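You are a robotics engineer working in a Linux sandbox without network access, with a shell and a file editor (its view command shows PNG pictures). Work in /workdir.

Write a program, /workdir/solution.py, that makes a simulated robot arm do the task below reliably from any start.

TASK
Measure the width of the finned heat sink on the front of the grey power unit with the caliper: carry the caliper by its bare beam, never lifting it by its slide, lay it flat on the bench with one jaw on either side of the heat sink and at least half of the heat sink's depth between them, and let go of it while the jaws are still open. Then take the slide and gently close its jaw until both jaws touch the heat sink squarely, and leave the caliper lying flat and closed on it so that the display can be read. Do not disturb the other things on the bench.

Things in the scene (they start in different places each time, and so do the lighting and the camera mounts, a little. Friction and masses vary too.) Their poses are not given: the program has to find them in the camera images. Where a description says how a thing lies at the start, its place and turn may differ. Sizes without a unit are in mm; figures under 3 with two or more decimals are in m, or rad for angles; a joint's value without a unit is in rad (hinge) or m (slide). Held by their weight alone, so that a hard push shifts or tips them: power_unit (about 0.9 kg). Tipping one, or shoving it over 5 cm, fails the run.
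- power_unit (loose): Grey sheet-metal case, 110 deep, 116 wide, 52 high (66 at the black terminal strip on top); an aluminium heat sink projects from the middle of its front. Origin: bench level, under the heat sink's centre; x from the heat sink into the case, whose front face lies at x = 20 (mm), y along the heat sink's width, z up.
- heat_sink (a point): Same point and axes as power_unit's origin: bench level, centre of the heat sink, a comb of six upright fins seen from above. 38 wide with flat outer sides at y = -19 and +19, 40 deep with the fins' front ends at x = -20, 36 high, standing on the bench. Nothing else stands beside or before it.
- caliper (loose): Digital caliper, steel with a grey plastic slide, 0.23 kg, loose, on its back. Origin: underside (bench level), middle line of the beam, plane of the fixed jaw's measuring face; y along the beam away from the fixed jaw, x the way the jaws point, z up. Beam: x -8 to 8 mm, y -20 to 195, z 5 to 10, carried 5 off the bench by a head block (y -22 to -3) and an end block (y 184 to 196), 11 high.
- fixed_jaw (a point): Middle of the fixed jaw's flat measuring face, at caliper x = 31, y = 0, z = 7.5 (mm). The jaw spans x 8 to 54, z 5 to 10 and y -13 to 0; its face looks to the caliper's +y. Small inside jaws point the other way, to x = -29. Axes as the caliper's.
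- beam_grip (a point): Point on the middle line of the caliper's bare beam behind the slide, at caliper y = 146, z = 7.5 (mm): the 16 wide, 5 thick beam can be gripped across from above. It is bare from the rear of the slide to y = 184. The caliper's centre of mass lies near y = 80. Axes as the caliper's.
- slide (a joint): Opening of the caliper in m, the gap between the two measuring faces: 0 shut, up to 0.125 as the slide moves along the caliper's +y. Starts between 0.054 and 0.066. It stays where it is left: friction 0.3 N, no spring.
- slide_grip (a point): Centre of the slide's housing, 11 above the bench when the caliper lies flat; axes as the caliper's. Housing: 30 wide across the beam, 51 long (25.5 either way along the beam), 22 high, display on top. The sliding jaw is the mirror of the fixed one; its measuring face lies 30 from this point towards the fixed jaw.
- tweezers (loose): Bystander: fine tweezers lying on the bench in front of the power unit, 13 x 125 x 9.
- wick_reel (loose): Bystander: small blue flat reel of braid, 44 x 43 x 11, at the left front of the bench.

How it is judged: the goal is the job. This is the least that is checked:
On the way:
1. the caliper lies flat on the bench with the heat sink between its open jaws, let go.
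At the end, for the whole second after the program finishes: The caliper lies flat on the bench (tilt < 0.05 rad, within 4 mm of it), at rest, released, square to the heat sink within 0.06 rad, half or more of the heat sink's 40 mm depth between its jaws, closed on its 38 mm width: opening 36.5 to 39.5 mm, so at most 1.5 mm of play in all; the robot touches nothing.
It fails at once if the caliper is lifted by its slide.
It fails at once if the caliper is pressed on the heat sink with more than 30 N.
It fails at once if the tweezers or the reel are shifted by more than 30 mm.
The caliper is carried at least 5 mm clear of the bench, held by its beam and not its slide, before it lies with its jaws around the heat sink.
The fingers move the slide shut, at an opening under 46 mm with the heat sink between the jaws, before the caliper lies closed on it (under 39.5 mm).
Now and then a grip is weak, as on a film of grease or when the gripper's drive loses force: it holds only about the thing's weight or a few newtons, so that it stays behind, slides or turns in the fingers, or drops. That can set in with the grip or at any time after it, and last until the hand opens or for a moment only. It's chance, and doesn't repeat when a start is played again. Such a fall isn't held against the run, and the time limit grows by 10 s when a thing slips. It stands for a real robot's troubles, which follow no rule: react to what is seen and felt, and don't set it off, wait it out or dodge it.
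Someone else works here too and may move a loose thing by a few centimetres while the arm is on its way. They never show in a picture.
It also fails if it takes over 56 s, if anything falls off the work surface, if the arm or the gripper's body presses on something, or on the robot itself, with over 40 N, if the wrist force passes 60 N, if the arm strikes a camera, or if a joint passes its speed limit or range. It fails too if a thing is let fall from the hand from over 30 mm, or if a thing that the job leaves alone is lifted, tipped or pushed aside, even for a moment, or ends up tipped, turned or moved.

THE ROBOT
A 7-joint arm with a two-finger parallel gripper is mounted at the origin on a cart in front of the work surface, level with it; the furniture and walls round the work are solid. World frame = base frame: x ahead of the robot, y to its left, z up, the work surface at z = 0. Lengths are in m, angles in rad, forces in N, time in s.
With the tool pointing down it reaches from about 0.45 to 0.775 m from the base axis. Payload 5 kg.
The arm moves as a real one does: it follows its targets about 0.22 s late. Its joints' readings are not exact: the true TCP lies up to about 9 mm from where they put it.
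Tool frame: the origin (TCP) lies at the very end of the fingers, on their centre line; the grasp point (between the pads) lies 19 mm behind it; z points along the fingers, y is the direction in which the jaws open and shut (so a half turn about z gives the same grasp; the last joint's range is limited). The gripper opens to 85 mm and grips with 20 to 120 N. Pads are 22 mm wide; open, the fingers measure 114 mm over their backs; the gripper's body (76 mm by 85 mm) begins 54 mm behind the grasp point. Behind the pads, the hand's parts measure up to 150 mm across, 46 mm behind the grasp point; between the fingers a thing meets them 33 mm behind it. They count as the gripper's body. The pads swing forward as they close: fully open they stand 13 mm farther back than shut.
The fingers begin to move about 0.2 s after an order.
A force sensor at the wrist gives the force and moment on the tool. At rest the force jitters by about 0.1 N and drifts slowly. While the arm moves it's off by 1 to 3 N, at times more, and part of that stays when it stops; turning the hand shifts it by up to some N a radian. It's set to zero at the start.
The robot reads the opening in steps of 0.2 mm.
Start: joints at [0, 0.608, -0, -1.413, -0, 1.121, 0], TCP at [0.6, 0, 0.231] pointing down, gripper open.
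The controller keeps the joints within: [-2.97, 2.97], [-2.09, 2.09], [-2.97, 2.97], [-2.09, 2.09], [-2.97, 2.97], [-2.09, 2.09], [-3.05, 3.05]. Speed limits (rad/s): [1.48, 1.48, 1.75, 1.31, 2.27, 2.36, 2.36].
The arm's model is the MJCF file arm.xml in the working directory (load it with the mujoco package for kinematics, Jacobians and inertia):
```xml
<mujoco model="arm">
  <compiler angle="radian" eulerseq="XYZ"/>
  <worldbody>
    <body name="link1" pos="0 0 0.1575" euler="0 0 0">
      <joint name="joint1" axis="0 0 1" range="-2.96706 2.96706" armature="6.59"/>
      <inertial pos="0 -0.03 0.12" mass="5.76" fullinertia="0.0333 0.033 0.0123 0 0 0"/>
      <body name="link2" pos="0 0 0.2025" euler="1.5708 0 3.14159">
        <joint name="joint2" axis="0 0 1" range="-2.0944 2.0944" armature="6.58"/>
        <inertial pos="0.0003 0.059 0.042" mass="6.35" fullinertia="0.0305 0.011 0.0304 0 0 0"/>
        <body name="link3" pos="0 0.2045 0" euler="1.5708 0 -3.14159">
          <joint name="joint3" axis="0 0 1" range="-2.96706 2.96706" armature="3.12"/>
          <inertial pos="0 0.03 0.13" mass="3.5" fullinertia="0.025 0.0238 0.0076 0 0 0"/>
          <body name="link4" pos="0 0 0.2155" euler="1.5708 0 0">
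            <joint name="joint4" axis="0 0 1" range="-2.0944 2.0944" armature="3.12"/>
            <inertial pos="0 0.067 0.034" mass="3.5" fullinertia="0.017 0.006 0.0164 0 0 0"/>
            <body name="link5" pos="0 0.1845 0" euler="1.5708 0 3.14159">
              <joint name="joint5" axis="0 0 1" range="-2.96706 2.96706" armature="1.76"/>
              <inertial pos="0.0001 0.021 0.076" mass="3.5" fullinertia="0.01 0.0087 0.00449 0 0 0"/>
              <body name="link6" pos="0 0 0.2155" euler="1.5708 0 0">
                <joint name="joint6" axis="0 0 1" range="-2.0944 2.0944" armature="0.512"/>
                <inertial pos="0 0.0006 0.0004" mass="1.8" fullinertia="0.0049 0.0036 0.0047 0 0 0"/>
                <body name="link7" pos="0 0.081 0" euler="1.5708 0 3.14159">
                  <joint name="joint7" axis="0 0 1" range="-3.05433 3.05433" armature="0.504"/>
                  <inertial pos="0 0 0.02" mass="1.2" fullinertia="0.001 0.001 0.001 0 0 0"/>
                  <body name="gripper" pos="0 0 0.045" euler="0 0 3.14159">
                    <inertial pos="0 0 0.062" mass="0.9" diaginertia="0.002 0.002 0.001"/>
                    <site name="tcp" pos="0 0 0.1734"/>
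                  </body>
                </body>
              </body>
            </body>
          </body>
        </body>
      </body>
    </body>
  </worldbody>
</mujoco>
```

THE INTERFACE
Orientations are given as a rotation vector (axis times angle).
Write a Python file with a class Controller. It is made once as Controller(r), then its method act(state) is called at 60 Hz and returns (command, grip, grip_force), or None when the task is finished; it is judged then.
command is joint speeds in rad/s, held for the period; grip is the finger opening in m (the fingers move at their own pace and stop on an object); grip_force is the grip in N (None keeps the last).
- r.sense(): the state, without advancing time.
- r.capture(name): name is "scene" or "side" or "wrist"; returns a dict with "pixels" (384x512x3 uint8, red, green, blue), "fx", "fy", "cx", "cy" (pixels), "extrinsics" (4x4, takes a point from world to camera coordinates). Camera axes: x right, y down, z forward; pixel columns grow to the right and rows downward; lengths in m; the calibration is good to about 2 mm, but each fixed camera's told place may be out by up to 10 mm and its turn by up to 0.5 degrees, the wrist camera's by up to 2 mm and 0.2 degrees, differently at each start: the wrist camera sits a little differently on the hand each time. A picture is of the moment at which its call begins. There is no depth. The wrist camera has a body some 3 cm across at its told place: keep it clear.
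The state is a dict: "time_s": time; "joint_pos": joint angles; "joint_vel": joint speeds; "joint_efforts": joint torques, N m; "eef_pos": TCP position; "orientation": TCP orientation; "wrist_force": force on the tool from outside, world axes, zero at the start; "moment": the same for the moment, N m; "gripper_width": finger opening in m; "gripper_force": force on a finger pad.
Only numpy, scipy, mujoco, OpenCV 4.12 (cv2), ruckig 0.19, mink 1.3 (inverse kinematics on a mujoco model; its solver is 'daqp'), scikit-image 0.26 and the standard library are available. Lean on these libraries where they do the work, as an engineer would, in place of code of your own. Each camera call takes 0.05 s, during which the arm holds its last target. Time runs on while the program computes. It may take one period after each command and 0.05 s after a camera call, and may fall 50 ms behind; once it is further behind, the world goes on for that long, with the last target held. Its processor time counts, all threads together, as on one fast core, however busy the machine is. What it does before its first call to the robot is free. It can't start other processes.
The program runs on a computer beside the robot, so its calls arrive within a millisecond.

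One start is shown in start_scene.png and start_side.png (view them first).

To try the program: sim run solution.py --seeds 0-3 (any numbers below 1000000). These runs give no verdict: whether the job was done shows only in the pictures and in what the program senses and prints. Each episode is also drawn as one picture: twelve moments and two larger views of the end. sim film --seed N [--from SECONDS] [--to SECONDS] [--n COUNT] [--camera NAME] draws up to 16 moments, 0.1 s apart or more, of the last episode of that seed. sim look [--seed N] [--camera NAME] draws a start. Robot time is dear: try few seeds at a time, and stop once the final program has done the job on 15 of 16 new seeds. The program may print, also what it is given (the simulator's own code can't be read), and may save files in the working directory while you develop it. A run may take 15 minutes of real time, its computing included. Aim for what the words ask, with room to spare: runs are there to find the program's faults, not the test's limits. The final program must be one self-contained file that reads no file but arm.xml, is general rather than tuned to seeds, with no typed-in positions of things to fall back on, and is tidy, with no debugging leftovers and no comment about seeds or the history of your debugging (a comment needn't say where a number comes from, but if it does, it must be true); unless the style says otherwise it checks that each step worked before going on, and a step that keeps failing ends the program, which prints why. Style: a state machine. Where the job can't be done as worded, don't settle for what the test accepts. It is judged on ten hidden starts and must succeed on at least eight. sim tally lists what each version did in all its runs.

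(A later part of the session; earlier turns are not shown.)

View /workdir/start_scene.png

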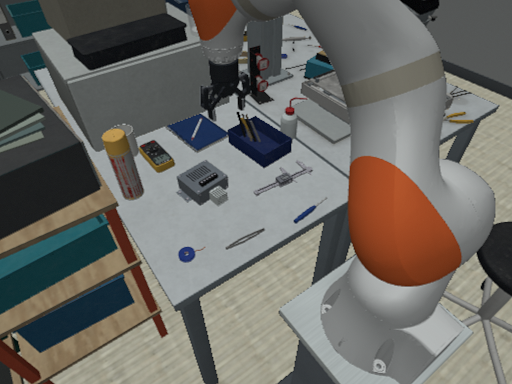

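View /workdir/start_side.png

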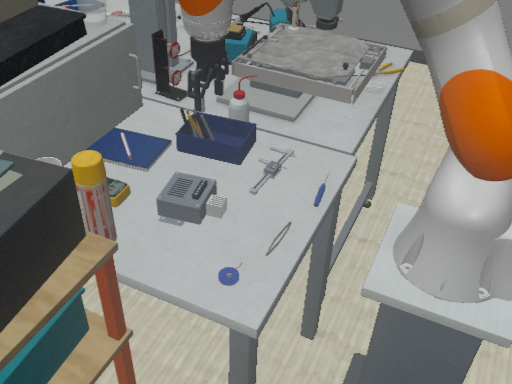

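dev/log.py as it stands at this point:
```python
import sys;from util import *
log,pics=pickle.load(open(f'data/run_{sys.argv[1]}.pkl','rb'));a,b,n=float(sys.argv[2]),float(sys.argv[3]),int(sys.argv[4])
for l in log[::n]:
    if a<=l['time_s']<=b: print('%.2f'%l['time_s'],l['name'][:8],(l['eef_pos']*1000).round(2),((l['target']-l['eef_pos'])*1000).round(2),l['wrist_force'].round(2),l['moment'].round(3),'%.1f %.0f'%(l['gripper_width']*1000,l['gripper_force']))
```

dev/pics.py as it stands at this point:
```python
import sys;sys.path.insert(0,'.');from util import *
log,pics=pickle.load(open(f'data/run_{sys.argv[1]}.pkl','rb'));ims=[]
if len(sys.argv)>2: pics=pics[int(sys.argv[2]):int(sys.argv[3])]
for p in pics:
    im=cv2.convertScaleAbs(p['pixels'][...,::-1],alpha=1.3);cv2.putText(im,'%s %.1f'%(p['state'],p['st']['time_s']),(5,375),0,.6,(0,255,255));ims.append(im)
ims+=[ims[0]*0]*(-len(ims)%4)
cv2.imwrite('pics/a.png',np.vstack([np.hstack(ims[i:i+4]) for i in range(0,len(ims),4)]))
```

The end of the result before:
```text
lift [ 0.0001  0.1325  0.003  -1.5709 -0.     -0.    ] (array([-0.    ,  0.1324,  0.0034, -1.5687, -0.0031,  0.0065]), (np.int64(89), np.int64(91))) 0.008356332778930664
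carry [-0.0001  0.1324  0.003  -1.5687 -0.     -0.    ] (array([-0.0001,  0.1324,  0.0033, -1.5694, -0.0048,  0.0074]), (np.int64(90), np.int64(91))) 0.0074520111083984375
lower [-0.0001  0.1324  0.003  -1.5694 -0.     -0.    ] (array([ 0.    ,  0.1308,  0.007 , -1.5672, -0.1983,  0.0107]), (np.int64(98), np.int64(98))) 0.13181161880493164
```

```bash
cd /workdir; sim run dev/wrap.py --seeds 1,8,11,12 | grep -v -e "cal True" 
```

```text
seed 1: ran (42.28 s, 1.42 s of it while the program computed)
  peaks (forces smoothed over 0.04 s; joint_speed as a share of its limit): {'wrist_N': 11.64, 'joint_speed': 0.59}
  printed:
    [0.0] survey
    1.1 s: a bystander lies where the caliper has to go; next MAKE_ROOM
    [1.1] make_room
       unit True [ 0.4409  0.2259  0.0041  0.2245  0.0025 -0.0112] [211 243]
    6.4 s: slid the power unit back by about 12 mm
    [6.4] survey
    [8.7] sight_caliper
    [11.1] grip_beam
    [14.3] lift
       held None [-0.0008  0.1658  0.0039 -1.5667 -0.0067  0.    ]
    [15.3] carry
       held None [-0.0008  0.1658  0.0036 -1.5691 -0.0132  0.    ]
       unit True [ 0.452   0.2294  0.0043  0.2245  0.0032 -0.0138] [116 123]
    [18.6] lower
       held None [-0.0007  0.1658  0.0033 -1.5699 -0.0194  0.    ]
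       unit False [ 0.452   0.2294  0.0043  0.2245  0.0032 -0.0138] [ 8 12]
    20.0 s: the heat sink is not below the jaws; next CARRY
    [20.0] carry
       held None [-0.0006  0.1658  0.003  -1.5701 -0.0222  0.    ]
       unit True [ 0.4521  0.2295  0.0043  0.2258  0.0047 -0.0145] [103 109]
    [22.0] lower
       held None [-0.0006  0.1658  0.0028 -1.5707 -0.0255 -0.    ]
       unit False [ 0.4521  0.2295  0.0043  0.2258  0.0047 -0.0145] [ 6 12]
    23.3 s: the heat sink is not below the jaws; next CARRY
    [23.3] carry
       held None [-0.0006  0.1659  0.0026 -1.5705 -0.0261  0.    ]
       unit True [ 0.4521  0.2295  0.0042  0.2262  0.0052 -0.0147] [100 109]
    [25.3] lower
       held None [-0.0006  0.1658  0.0027 -1.5708 -0.0274  0.    ]
       unit False [ 0.4521  0.2295  0.0042  0.2262  0.0052 -0.0147] [ 6 12]
    26.6 s: the heat sink is not below the jaws; next CARRY
    [26.6] carry
       held None [-0.0006  0.1659  0.0025 -1.5705 -0.0277  0.    ]
       unit True [ 0.4521  0.2296  0.0042  0.2258  0.0051 -0.0144] [102 109]
    [28.6] lower
       held None [-0.0005  0.1658  0.0027 -1.5711 -0.0282  0.    ]
       unit False [ 0.4521  0.2296  0.0042  0.2258  0.0051 -0.0144] [ 6 12]
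    30.0 s: the heat sink is not below the jaws; next CARRY
    [30.0] carry
       held None [-0.0006  0.1659  0.0024 -1.5707 -0.0282  0.    ]
       unit True [ 0.4521  0.2295  0.0042  0.2258  0.0049 -0.0143] [101 109]
    [32.0] lower
       held None [-0.0005  0.1658  0.0026 -1.571  -0.0286 -0.    ]
       unit False [ 0.4521  0.2295  0.0042  0.2258  0.0049 -0.0143] [ 6 12]
    33.4 s: the heat sink is not below the jaws; next CARRY
    [33.4] carry
       held None [-0.0005  0.1659  0.0024 -1.5707 -0.0284  0.    ]
       unit True [ 0.4521  0.2296  0.0042  0.2256  0.0051 -0.0144] [101 109]
    [35.4] lower
       held None [-0.0005  0.1658  0.0025 -1.5708 -0.0292  0.    ]
       unit False [ 0.4521  0.2296  0.0042  0.2256  0.0051 -0.0144] [ 6 12]
    36.7 s: the heat sink is not below the jaws; next CARRY
    [36.7] set_down
    Giving up: CARRY was tried 6 times; the last trouble: the heat sink is not below the jaws.
    saved 0.442_0.221
seed 8: ran (37.72 s, 0.98 s of it while the program computed)
  peaks (forces smoothed over 0.04 s; joint_speed as a share of its limit): {'wrist_N': 15.49, 'joint_speed': 0.56}; upsets: ['caliper was moved 16 mm at 11.1 s']
  printed:
    [0.0] survey
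    1.1 s: a bystander lies where the caliper has to go; next MAKE_ROOM
    [1.1] make_room
       unit True [ 0.4576  0.1081  0.004   0.1421 -0.0037 -0.0108] [232 243]
    6.6 s: slid the power unit back by about 15 mm
    [6.6] survey
    [8.9] sight_caliper
    [11.4] grip_beam
    [14.6] lift
       held None [-0.0001  0.1325  0.0038 -1.568  -0.0001 -0.    ]
    [15.6] carry
       held None [-0.0001  0.1325  0.0035 -1.5687 -0.0005  0.    ]
       unit True [ 0.4711  0.1113  0.0041  0.1395 -0.0002 -0.0106] [116 116]
    [18.7] lower
       held None [-0.0001  0.1325  0.0036 -1.5691 -0.0017  0.    ]
       unit True [ 0.4707  0.1121  0.0039  0.1394  0.0001 -0.0106] [70 74]
       held None [-0.      0.1325  0.0036 -1.569  -0.0018 -0.    ]
    [21.4] seat
    [26.5] inspect
       unit True [ 0.4709  0.1118  0.004   0.1396  0.0001 -0.0117] [148 153]
    27.6 s: opening 55.7 mm, gap at the fixed jaw -0.0 mm, depth 37.1 mm, skew 0.001 rad, tilt 0.010 rad
    [27.6] close_slide
    [34.3] inspect
       unit True [ 0.4709  0.1118  0.004   0.1398  0.0004 -0.0124] [152 156]
    35.2 s: opening 38.5 mm, gap at the fixed jaw 0.0 mm, depth 37.1 mm, skew 0.001 rad, tilt 0.009 rad
    [35.2] withdraw
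    Done: the caliper lies closed on the heat sink, opening 38.5 mm.
    saved 0.458_0.105
seed 11: ran (31.77 s, 1.43 s of it while the program computed)
  peaks (forces smoothed over 0.04 s; joint_speed as a share of its limit): {'wrist_N': 28.33, 'joint_speed': 0.8}
  printed:
    [0.0] survey
    1.1 s: a bystander lies where the caliper has to go; next MAKE_ROOM
    [1.1] make_room
       unit True [ 0.4202  0.1837  0.0024 -0.2375  0.0006 -0.0129] [229 243]
    6.9 s: slid the power unit back by about 21 mm
    [6.9] survey
    [9.2] sight_caliper
    [11.7] grip_beam
    [15.0] lift
       held None [ 0.0012  0.1427  0.0038 -1.5731  0.001   0.    ]
    [16.0] carry
       held None [ 0.0012  0.1426  0.0035 -1.5721 -0.0021  0.    ]
    18.8 s: the load on the hand changed on the way; next CARRY
    [18.8] carry
       held None [ 0.0012  0.1426  0.0035 -1.5718 -0.0035  0.    ]
    20.0 s: the load on the hand changed on the way; next CARRY
    [20.0] carry
       held None [ 0.0012  0.1427  0.0034 -1.5725 -0.0048  0.    ]
       unit False [ 0.44    0.1741  0.0019 -0.2421 -0.0012 -0.012 ] [  7 130]
    21.3 s: the power unit was not seen; next CARRY
    [21.3] carry
       held None [ 0.0012  0.1426  0.0034 -1.5728 -0.0063  0.    ]
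       unit False [ 0.44    0.1741  0.0019 -0.2421 -0.0012 -0.012 ] [ 13 143]
    22.8 s: the power unit was not seen; next SET_DOWN
    [22.8] set_down
    [27.4] survey
    30.0 s: a bystander lies where the caliper has to go; next MAKE_ROOM
    [30.0] make_room
    Giving up: there is no room for the caliper without disturbing a bystander.
    saved 0.421_0.179
seed 12: stopped at 66.00 s: out of time (66.0 s, 1.23 s of it while the program computed)
  peaks (forces smoothed over 0.04 s; joint_speed as a share of its limit): {'wrist_N': 10.89, 'joint_speed': 0.55}
  printed:
    [0.0] survey
    1.1 s: a bystander lies where the caliper has to go; next MAKE_ROOM
    [1.1] make_room
       unit True [ 0.4749  0.2534  0.0055 -0.1624  0.0027 -0.0116] [233 243]
    6.9 s: slid the power unit back by about 21 mm
    [6.9] survey
    [9.2] sight_caliper
    [11.6] grip_beam
    [14.8] lift
       held State.SET_DOWN [ 0.0008  0.1425  0.0145 -1.574  -0.004   0.    ]
    15.8 s: the caliper slipped as it was lifted; next SET_DOWN
    [15.8] set_down
    [16.8] sight_caliper
    [18.5] grip_beam
    [21.6] lift
       held None [ 0.0005  0.1422  0.0035 -1.5697 -0.0008  0.    ]
    [22.6] carry
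       held None [ 0.0005  0.1422  0.0038 -1.57   -0.0004  0.    ]
       unit True [ 0.4939  0.2504  0.0057 -0.1642  0.0024 -0.015 ] [123 123]
    [26.4] lower
       held None [ 0.0004  0.1422  0.0038 -1.5702 -0.0007  0.    ]
       unit True [ 0.4934  0.2507  0.0056 -0.1643  0.0023 -0.0152] [67 67]
       held None [ 0.0005  0.1422  0.0039 -1.5702 -0.0016  0.    ]
    [29.1] seat
    [34.3] inspect
       unit True [ 0.4937  0.2506  0.0057 -0.165   0.0024 -0.0157] [151 155]
    35.4 s: opening 65.0 mm, gap at the fixed jaw -0.1 mm, depth 37.5 mm, skew 0.002 rad, tilt 0.009 rad
    [35.4] close_slide
    [42.7] inspect
       unit True [ 0.4936  0.2506  0.0058 -0.1636  0.0024 -0.0161] [156 156]
    43.7 s: opening 65.1 mm, gap at the fixed jaw 26.7 mm, depth 37.3 mm, skew 0.000 rad, tilt 0.004 rad
    43.7 s: the fixed jaw does not lie squarely on the heat sink; next GRIP_BEAM
    [43.7] grip_beam
    [46.5] lift
       held None [ 0.0005  0.142   0.0034 -1.5671 -0.0025  0.    ]
    [47.3] seat
    [53.1] inspect
    saved 0.477_0.249
       unit True [ 0.4937  0.2505  0.0057 -0.1636  0.0022 -0.0165] [152 156]
    54.3 s: opening 65.1 mm, gap at the fixed jaw -0.0 mm, depth 37.8 mm, skew 0.002 rad, tilt 0.006 rad
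    [54.3] close_slide
    [61.5] inspect
       unit True [ 0.4936  0.2505  0.0057 -0.1629  0.0026 -0.0166] [156 158]
    62.5 s: opening 65.1 mm, gap at the fixed jaw 26.7 mm, depth 37.8 mm, skew 0.002 rad, tilt 0.006 rad
    62.5 s: the fixed jaw does not lie squarely on the heat sink; next GRIP_BEAM
    [62.5] grip_beam
    [65.3] lift
seed 1 drawn, picture: /workdir/pics/film_40_1.png
seed 8 drawn, picture: /workdir/pics/film_40_8.png
seed 11 drawn, picture: /workdir/pics/film_40_11.png
seed 12 drawn, picture: /workdir/pics/film_40_12.png
4 run
```

```bash
cd /workdir; python dev/log.py 0.477_0.249 37.3 42.2 8; echo; python dev/log.py 0.458_0.105 29.5 33.6 8; echo; python dev/log.py 0.421_0.179 17 21.3 8;  python dev/log.py 0.421_0.179 4 7 10; python dev/pics.py 0.421_0.179 0 12
```

View /workdir/pics/a.png

```text
37.39 close_sl [471.19 339.6   19.13] [-0.02  0.03 -0.49] [-0.07  0.18  0.27] [-0.005 -0.     0.003] 41.0 0
37.52 close_sl [471.18 339.59  18.79] [-0.01  0.03 -0.15] [-0.01  0.36  0.25] [-0.008  0.005  0.008] 41.0 0
37.66 close_sl [471.18 339.61  18.69] [-0.01  0.02 -0.05] [0.03 0.15 0.28] [-0.004  0.009  0.006] 41.0 0
37.79 close_sl [471.23 339.65  18.75] [-0.06 -0.02 -0.12] [-0.62 -0.28  4.93] [-0.049  0.057  0.005] 29.3 21
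37.92 close_sl [471.23 339.65  18.76] [-0.06 -0.03 -0.12] [-0.61 -0.43  4.41] [-0.133  0.113  0.007] 29.3 21
38.06 close_sl [471.24 339.64  18.75] [-0.07 -0.03 -0.12] [-0.72 -0.47  4.47] [-0.156  0.095  0.001] 29.3 21
38.19 close_sl [471.27 339.61  18.77] [-0.12 -0.04 -0.13] [-0.21 -0.92  4.64] [-0.255  0.039 -0.004] 29.3 21
38.33 close_sl [471.28 339.61  18.77] [-0.12 -0.04 -0.13] [ 0.14 -0.34  4.15] [-0.147  0.024 -0.013] 29.3 21
38.46 close_sl [471.26 339.59  18.75] [-0.1  -0.03 -0.11] [-0.2  -0.03  4.12] [-0.123  0.006 -0.009] 29.3 21
38.59 close_sl [471.27 339.6   18.76] [-0.11 -0.06 -0.12] [-0.18 -0.07  3.95] [-0.126  0.007 -0.005] 29.3 21
38.73 close_sl [471.26 339.59  18.76] [-0.29 -1.19 -0.13] [0.03 0.57 3.72] [-0.003 -0.02  -0.013] 29.3 21
38.86 close_sl [471.18 339.14  18.76] [-0.63 -3.33 -0.14] [-0.25  1.46  2.94] [ 0.25  -0.036 -0.002] 29.3 21
38.99 close_sl [470.89 337.39  18.75] [-0.79 -4.24 -0.14] [0.25 1.35 2.94] [ 0.232 -0.023  0.001] 29.3 21
39.12 close_sl [470.5  335.02  18.73] [-0.84 -4.54 -0.14] [0.12 1.49 2.49] [ 0.216 -0.014  0.004] 29.3 21
39.26 close_sl [470.05 332.43  18.7 ] [-0.83 -4.61 -0.12] [0.31 1.31 2.74] [ 0.19  -0.015  0.006] 29.3 21
39.39 close_sl [469.59 329.76  18.66] [-0.81 -4.61 -0.1 ] [-0.27  1.17  1.34] [0.141 0.    0.017] 29.3 21
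39.52 close_sl [469.16 327.1   18.65] [-0.81 -4.63 -0.1 ] [-0.06  1.73  1.13] [ 0.121 -0.009  0.015] 29.3 21
39.66 close_sl [468.74 324.43  18.64] [-0.83 -4.61 -0.1 ] [0.18 0.97 2.01] [ 0.127 -0.012 -0.003] 29.3 21
39.79 close_sl [468.28 321.76  18.62] [-0.81 -4.61 -0.1 ] [0.1  0.88 1.52] [ 0.111 -0.007 -0.002] 29.3 21
39.92 close_sl [467.84 319.08  18.61] [-0.77 -4.31 -0.09] [-0.04  1.36  1.13] [ 0.093 -0.004  0.007] 29.3 21
40.06 close_sl [467.47 316.6   18.6 ] [-0.49 -2.46 -0.09] [0.09 1.37 1.65] [ 0.115 -0.021  0.009] 29.3 21
40.19 close_sl [467.2  315.05  18.59] [-0.23 -0.9  -0.08] [-0.11  1.34  1.89] [ 0.109 -0.016 -0.001] 29.3 21
40.33 close_sl [467.11 314.51  18.6 ] [-0.13 -0.36 -0.08] [-0.08  1.34  1.62] [ 0.119 -0.022  0.002] 29.3 21
40.46 close_sl [467.06 314.35  18.59] [-0.09 -0.2  -0.08] [0.1  1.32 1.56] [ 0.124 -0.021  0.013] 29.3 21
40.59 close_sl [467.05 314.29  18.59] [-0.09 -0.23 -0.07] [0.08 1.47 1.84] [ 0.115 -0.042  0.013] 29.3 21
40.73 close_sl [467.05 314.22  18.59] [-0.12 -0.35 -0.08] [0.11 1.29 1.66] [ 0.121 -0.031  0.008] 29.3 21
40.86 close_sl [467.03 314.08  18.59] [-0.14 -0.42 -0.08] [0.03 1.55 1.65] [ 0.108 -0.018  0.014] 29.3 21
40.99 close_sl [466.98 313.92  18.59] [-0.12 -0.46 -0.08] [0.02 1.61 1.75] [ 0.115 -0.022  0.01 ] 29.3 21
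41.12 close_sl [466.95 313.71  18.58] [-0.12 -0.45 -0.08] [-0.01  1.37  1.84] [ 0.121 -0.023  0.009] 29.3 21
41.26 close_sl [466.92 313.5   18.59] [-0.13 -0.44 -0.08] [0.08 1.44 1.65] [ 0.114 -0.023  0.001] 29.3 21
41.39 close_sl [466.9  313.32  18.59] [-0.14 -0.46 -0.09] [0.13 1.57 1.83] [ 0.113 -0.015  0.009] 29.3 21
41.52 close_sl [466.86 313.12  18.58] [-0.13 -0.46 -0.08] [0.08 1.47 1.76] [ 0.118 -0.014  0.009] 29.3 21
41.66 close_sl [466.84 313.02  18.58] [-0.    0.05  0.  ] [-0.13  2.54  1.01] [0.369 0.009 0.036] 29.3 21
41.79 close_sl [466.8  313.09  18.59] [ 0.04 -0.02 -0.  ] [-0.41  1.92  0.66] [0.165 0.068 0.025] 29.3 21
41.92 close_sl [466.81 313.14  18.61] [ 0.03 -0.06 -0.02] [-0.71  1.36  0.71] [0.094 0.123 0.038] 29.3 21
42.06 close_sl [466.82 313.11  18.6 ] [ 0.02 -0.03 -0.01] [-0.68  1.26  0.65] [0.048 0.131 0.035] 29.3 21
42.19 close_sl [466.83 313.07  18.59] [ 0.01 -0.   -0.  ] [-0.28  0.35  0.22] [-0.031  0.005  0.006] 39.9 0

29.53 close_sl [423.62 180.78  16.66] [ 0.01 -0.01 -0.37] [-0.19  0.78 -0.34] [0.009 0.014 0.01 ] 41.0 0
29.67 close_sl [423.62 180.77  16.39] [ 0.01  0.   -0.1 ] [-0.13  0.64 -0.08] [0.012 0.017 0.007] 41.0 0
29.80 close_sl [423.64 180.78  16.32] [-0.01 -0.   -0.03] [ 0.03  0.55 -0.02] [0.01  0.016 0.009] 39.5 0
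29.93 close_sl [423.68 180.81  16.39] [-0.05 -0.03 -0.1 ] [-0.96  0.35  6.32] [-0.073  0.191  0.007] 29.4 21
30.07 close_sl [423.69 180.81  16.39] [-0.06 -0.04 -0.1 ] [-1.08  0.4   6.74] [-0.08   0.198  0.009] 29.4 21
30.20 close_sl [423.68 180.81  16.39] [-0.05 -0.06 -0.1 ] [-1.04  0.15  6.86] [-0.085  0.205  0.008] 29.4 21
30.33 close_sl [423.7  180.77  16.39] [-0.06 -0.05 -0.1 ] [-0.86 -0.27  6.79] [-0.226  0.138 -0.009] 29.4 22
30.47 close_sl [423.71 180.74  16.38] [-0.07 -0.03 -0.09] [-0.93  0.3   6.65] [-0.131  0.166 -0.005] 29.4 21
30.60 close_sl [423.7  180.74  16.39] [-0.06 -0.03 -0.1 ] [-0.88  0.39  6.41] [-0.104  0.168 -0.005] 29.4 21
30.73 close_sl [423.71 180.74  16.39] [-0.05 -0.14 -0.1 ] [-0.78  0.53  6.31] [-0.113  0.167 -0.007] 29.4 21
30.87 close_sl [423.71 180.7   16.38] [ 0.18 -1.76 -0.09] [-1.2   2.46  6.09] [ 0.24   0.24  -0.006] 29.4 21
31.00 close_sl [423.87 179.93  16.39] [ 0.4  -3.63 -0.1 ] [-0.89  2.28  4.81] [ 0.247  0.108 -0.003] 29.3 21
31.13 close_sl [424.15 177.95  16.38] [ 0.49 -4.32 -0.08] [-0.41  2.17  4.54] [0.223 0.083 0.001] 29.3 21
31.27 close_sl [424.5  175.48  16.38] [ 0.52 -4.52 -0.08] [-0.43  1.94  4.07] [0.184 0.035 0.005] 29.3 21
31.40 close_sl [424.87 172.88  16.38] [ 0.53 -4.59 -0.07] [-0.02  1.53  3.43] [ 0.149 -0.016  0.007] 29.3 21
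31.53 close_sl [425.25 170.24  16.38] [ 0.51 -4.53 -0.07] [0.75 2.1  2.83] [ 0.103 -0.065  0.01 ] 29.3 21
31.67 close_sl [425.61 167.61  16.38] [ 0.31 -3.08 -0.07] [0.34 2.07 2.76] [ 0.074 -0.067  0.019] 29.3 21
31.80 close_sl [425.88 165.72  16.38] [ 0.05 -1.22 -0.06] [0.39 1.46 2.38] [ 0.054 -0.075  0.019] 29.3 21
31.93 close_sl [425.98 164.94  16.37] [-0.05 -0.44 -0.06] [0.19 1.5  2.25] [ 0.046 -0.071  0.016] 29.3 21
32.07 close_sl [426.01 164.68  16.37] [-0.08 -0.18 -0.06] [0.22 1.44 2.28] [ 0.04  -0.081  0.01 ] 29.3 21
32.20 close_sl [426.03 164.6   16.38] [-0.1  -0.12 -0.06] [0.22 1.49 2.42] [ 0.044 -0.081  0.013] 29.3 21
32.33 close_sl [426.04 164.57  16.37] [-0.08 -0.28 -0.06] [0.27 1.61 2.39] [ 0.039 -0.078  0.017] 29.3 21
32.47 close_sl [426.08 164.47  16.38] [-0.09 -0.38 -0.06] [0.18 1.42 2.3 ] [ 0.043 -0.088  0.019] 29.3 21
32.60 close_sl [426.1  164.31  16.38] [-0.08 -0.42 -0.07] [0.25 1.54 2.25] [ 0.036 -0.103  0.017] 29.3 21
32.73 close_sl [426.11 164.11  16.39] [-0.07 -0.42 -0.07] [0.25 1.39 2.51] [ 0.035 -0.11   0.023] 29.3 21
32.87 close_sl [426.14 163.9   16.38] [-0.07 -0.41 -0.06] [0.37 1.44 2.08] [ 0.032 -0.1    0.025] 29.3 21
33.00 close_sl [426.17 163.71  16.37] [-0.07 -0.42 -0.06] [0.18 1.56 2.24] [ 0.033 -0.083  0.018] 29.3 21
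33.13 close_sl [426.18 163.5   16.37] [-0.06 -0.41 -0.06] [-0.16  2.3   2.4 ] [ 0.181 -0.036  0.033] 29.3 21
33.27 close_sl [426.19 163.43  16.38] [ 0.01  0.06 -0.01] [-0.31  2.1   1.74] [0.181 0.014 0.019] 29.3 21
33.40 close_sl [426.18 163.5   16.38] [ 0.02 -0.   -0.01] [-0.54  1.72  1.45] [0.068 0.067 0.021] 29.3 21
33.53 close_sl [426.19 163.52  16.39] [ 0.   -0.02 -0.02] [-0.62  1.28  1.35] [-0.022  0.071  0.019] 29.3 21

17.04 carry [490.8  -30.32  67.35] [-0.06 -0.    1.21] [-0.21  0.   -2.22] [ 0.097 -0.055  0.001] 13.7 59
17.18 carry [490.74 -30.32  68.17] [-0.03  0.09  0.38] [-0.2  -0.06 -2.  ] [ 0.101 -0.056 -0.002] 13.7 59
17.31 carry [490.69 -30.19  68.4 ] [-1.18  3.84  0.13] [-0.14 -0.02 -2.05] [ 0.085 -0.055 -0.005] 13.7 59
17.44 carry [490.07 -28.21  68.47] [-4.41 14.37  0.  ] [ 0.08 -0.62 -1.45] [ 0.042 -0.058 -0.001] 13.7 59
17.57 carry [487.71 -20.34  68.46] [-8.65 27.88 -0.09] [ 0.45 -0.37 -1.9 ] [ 0.024 -0.064 -0.005] 13.7 59
17.71 carry [483.01  -4.59  68.38] [-12.69  40.46  -0.15] [ 0.94 -2.19 -2.06] [ 0.027 -0.067  0.006] 13.7 59
17.84 carry [476.1   18.79  68.28] [-14.82  46.41  -0.19] [ 0.55 -0.83 -1.59] [ 0.06  -0.057 -0.004] 13.7 59
17.98 carry [467.89  46.18  68.16] [-15.66  48.35  -0.22] [-1.04 -0.15 -1.48] [ 0.097 -0.042 -0.005] 13.7 59
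18.11 carry [459.11  74.95  68.  ] [-15.92  48.92  -0.2 ] [-3.26 -0.87 -1.7 ] [ 0.096 -0.045 -0.001] 13.7 59
18.24 carry [450.13 103.92  67.85] [-11.87  36.24  -0.13] [-0.41  0.59 -3.62] [-0.152  0.013 -0.019] 13.7 59
18.38 carry [442.88 126.86  67.75] [ 2.8  -9.5   0.06] [-1.71  3.12 -1.38] [ 0.188  0.108 -0.017] 13.7 59
18.51 carry [443.66 124.01  67.76] [  7.59 -23.75   0.11] [-1.51  1.62 -2.65] [ 0.226  0.008 -0.001] 13.7 59
18.64 carry [448.15 110.39  67.8 ] [  3.1  -10.13   0.07] [-1.08 -1.   -2.04] [ 0.029 -0.057  0.002] 13.7 59
18.77 carry [450.28 103.51  67.83] [ 0.97 -3.25  0.04] [ 0.14 -0.2  -1.37] [ 0.069 -0.047 -0.006] 13.7 59
18.96 carry [451.04 100.86  67.83] [-0.29  0.98  0.03] [-0.31  0.24 -1.8 ] [ 0.099 -0.045 -0.002] 13.7 59
19.09 carry [450.92 101.33  67.83] [-3.06  9.67 -0.04] [-0.03 -0.22 -2.23] [ 0.073 -0.045  0.001] 13.7 59
19.23 carry [449.3  106.48  67.79] [-7.13 22.58 -0.13] [-0.23 -0.59 -1.61] [ 0.048 -0.051 -0.   ] 13.7 59
19.36 carry [445.46 119.09  67.7 ] [-11.55  36.18  -0.24] [-0.24 -1.64 -2.03] [ 0.046 -0.052  0.   ] 13.7 59
19.49 carry [439.1  139.6   67.52] [-8.1  25.01 -0.13] [-0.98 -2.12 -2.41] [-0.222  0.071 -0.012] 13.7 59
19.62 carry [433.81 156.6   67.41] [  4.35 -14.42   0.1 ] [-1.35  3.27 -1.99] [ 0.35   0.044 -0.001] 13.7 59
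19.76 carry [435.7  150.41  67.44] [  5.15 -16.65   0.12] [ 0.62  0.66 -2.81] [ 0.157 -0.018 -0.008] 13.7 59
19.89 carry [439.03 139.84  67.5 ] [ 1.82 -6.08  0.06] [ 0.32 -1.57 -2.19] [ 0.064 -0.056  0.004] 13.7 59
20.07 carry [440.49 134.97  67.53] [ 0.33 -1.12  0.04] [-0.39 -0.21 -2.12] [ 0.098 -0.029  0.007] 13.7 59
20.21 carry [440.72 134.19  67.53] [-1.13  3.55  0.01] [-0.02 -0.05 -1.92] [ 0.091 -0.038  0.003] 13.7 59
20.34 carry [440.14 136.    67.53] [-4.52 14.24 -0.07] [-0.06 -0.57 -1.77] [ 0.065 -0.04  -0.005] 13.7 59
20.48 carry [437.73 143.76  67.47] [-8.72 27.33 -0.15] [ 0.2  -0.73 -1.32] [ 0.05  -0.046 -0.003] 13.7 59
20.61 carry [433.03 159.12  67.37] [-11.34  35.02  -0.21] [-0.5  -2.22 -2.4 ] [ 0.073 -0.032 -0.   ] 13.7 59
20.74 carry [426.74 179.47  67.23] [-10.35  31.38  -0.18] [-0.23  0.2  -4.05] [ 0.132 -0.019 -0.005] 13.7 59
20.88 carry [420.71 198.39  67.11] [-6.81 20.29 -0.11] [-1.38  0.39 -2.48] [ 0.18  -0.006 -0.006] 13.7 59
21.01 carry [416.49 211.16  67.02] [-2.89  8.49 -0.03] [-0.41  0.86 -1.93] [ 0.195 -0.002 -0.   ] 13.7 59
21.14 carry [414.54 216.92  66.98] [-0.94  2.73  0.01] [-0.15  0.37 -1.46] [ 0.158 -0.     0.005] 13.7 59
21.27 carry [413.88 218.83  66.97] [-0.28  0.82  0.02] [ 0.33  0.39 -1.53] [ 0.137 -0.006 -0.004] 13.7 59
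4.01 make_roo [419.55 181.9   51.16] [  1.23   0.72 -15.76] [ 0.79  0.32 -0.38] [0.015 0.004 0.003] 73.9 0
4.17 make_roo [420.53 182.46  39.51] [  1.13   0.65 -14.57] [-0.62 -0.22 -0.68] [ 0.01   0.001 -0.008] 73.9 0
4.34 make_roo [421.36 182.94  29.14] [ 0.51  0.29 -6.7 ] [ 0.2  -0.23 -0.8 ] [0.01  0.017 0.001] 73.9 0
4.51 make_roo [421.73 183.14  24.13] [ 0.15  0.09 -1.69] [-0.4   0.09  0.01] [0.008 0.019 0.004] 73.9 0
4.67 make_roo [421.91 183.21  22.82] [ 1.43 -0.33 -0.36] [-0.15 -0.15  0.05] [0.013 0.014 0.002] 73.9 0
4.84 make_roo [423.04 182.95  22.54] [ 3.58 -0.87 -0.04] [-0.15 -0.04  0.13] [0.011 0.021 0.002] 73.9 0
5.01 make_roo [425.7  182.32  22.52] [ 4.26 -1.05  0.03] [-0.23 -0.65  0.06] [0.007 0.009 0.006] 73.9 0
5.17 make_roo [428.85 181.56  22.53] [ 4.44 -1.09  0.05] [-0.25  0.3   0.36] [ 0.021  0.012 -0.003] 73.9 0
5.34 make_roo [431.94 180.79  22.56] [ 4.68 -1.13  0.07] [-2.83  0.83  1.91] [ 0.162  0.49  -0.001] 73.9 1
5.51 make_roo [435.28 179.96  22.59] [ 4.68 -1.11  0.08] [-2.39  0.78  1.17] [0.134 0.48  0.001] 73.9 1
5.67 make_roo [438.62 179.16  22.63] [ 4.67 -1.11  0.08] [-2.52  0.34  0.06] [0.108 0.467 0.001] 73.9 1
5.84 make_roo [441.93 178.34  22.66] [ 4.66 -1.09  0.1 ] [-2.42  0.23  0.38] [0.084 0.446 0.001] 73.9 1
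6.01 make_roo [445.17 177.55  22.69] [ 2.93 -0.67  0.09] [-1.9   0.4  -0.66] [0.057 0.419 0.007] 73.9 1
6.17 make_roo [447.18 177.05  22.72] [ 0.93 -0.17  0.06] [-2.27  0.5  -0.66] [0.033 0.406 0.005] 73.9 1
6.34 make_roo [447.76 176.91  22.72] [ 0.36 -0.03  0.05] [-2.03  0.23 -0.65] [0.036 0.419 0.008] 73.9 1
6.51 make_roo [447.87 176.88  22.71] [-0.94  0.28  0.05] [-2.22  0.52 -0.43] [0.027 0.417 0.004] 73.9 1
6.67 make_roo [447.1  177.12  22.76] [-3.7   0.9  -0.05] [ 0.08 -0.06 -0.18] [ 0.01  -0.004 -0.002] 73.9 0
6.84 make_roo [444.64 177.76  22.75] [-1.39  0.3  -0.03] [-0.35  0.17 -0.17] [ 0.005  0.027 -0.002] 73.9 0
```

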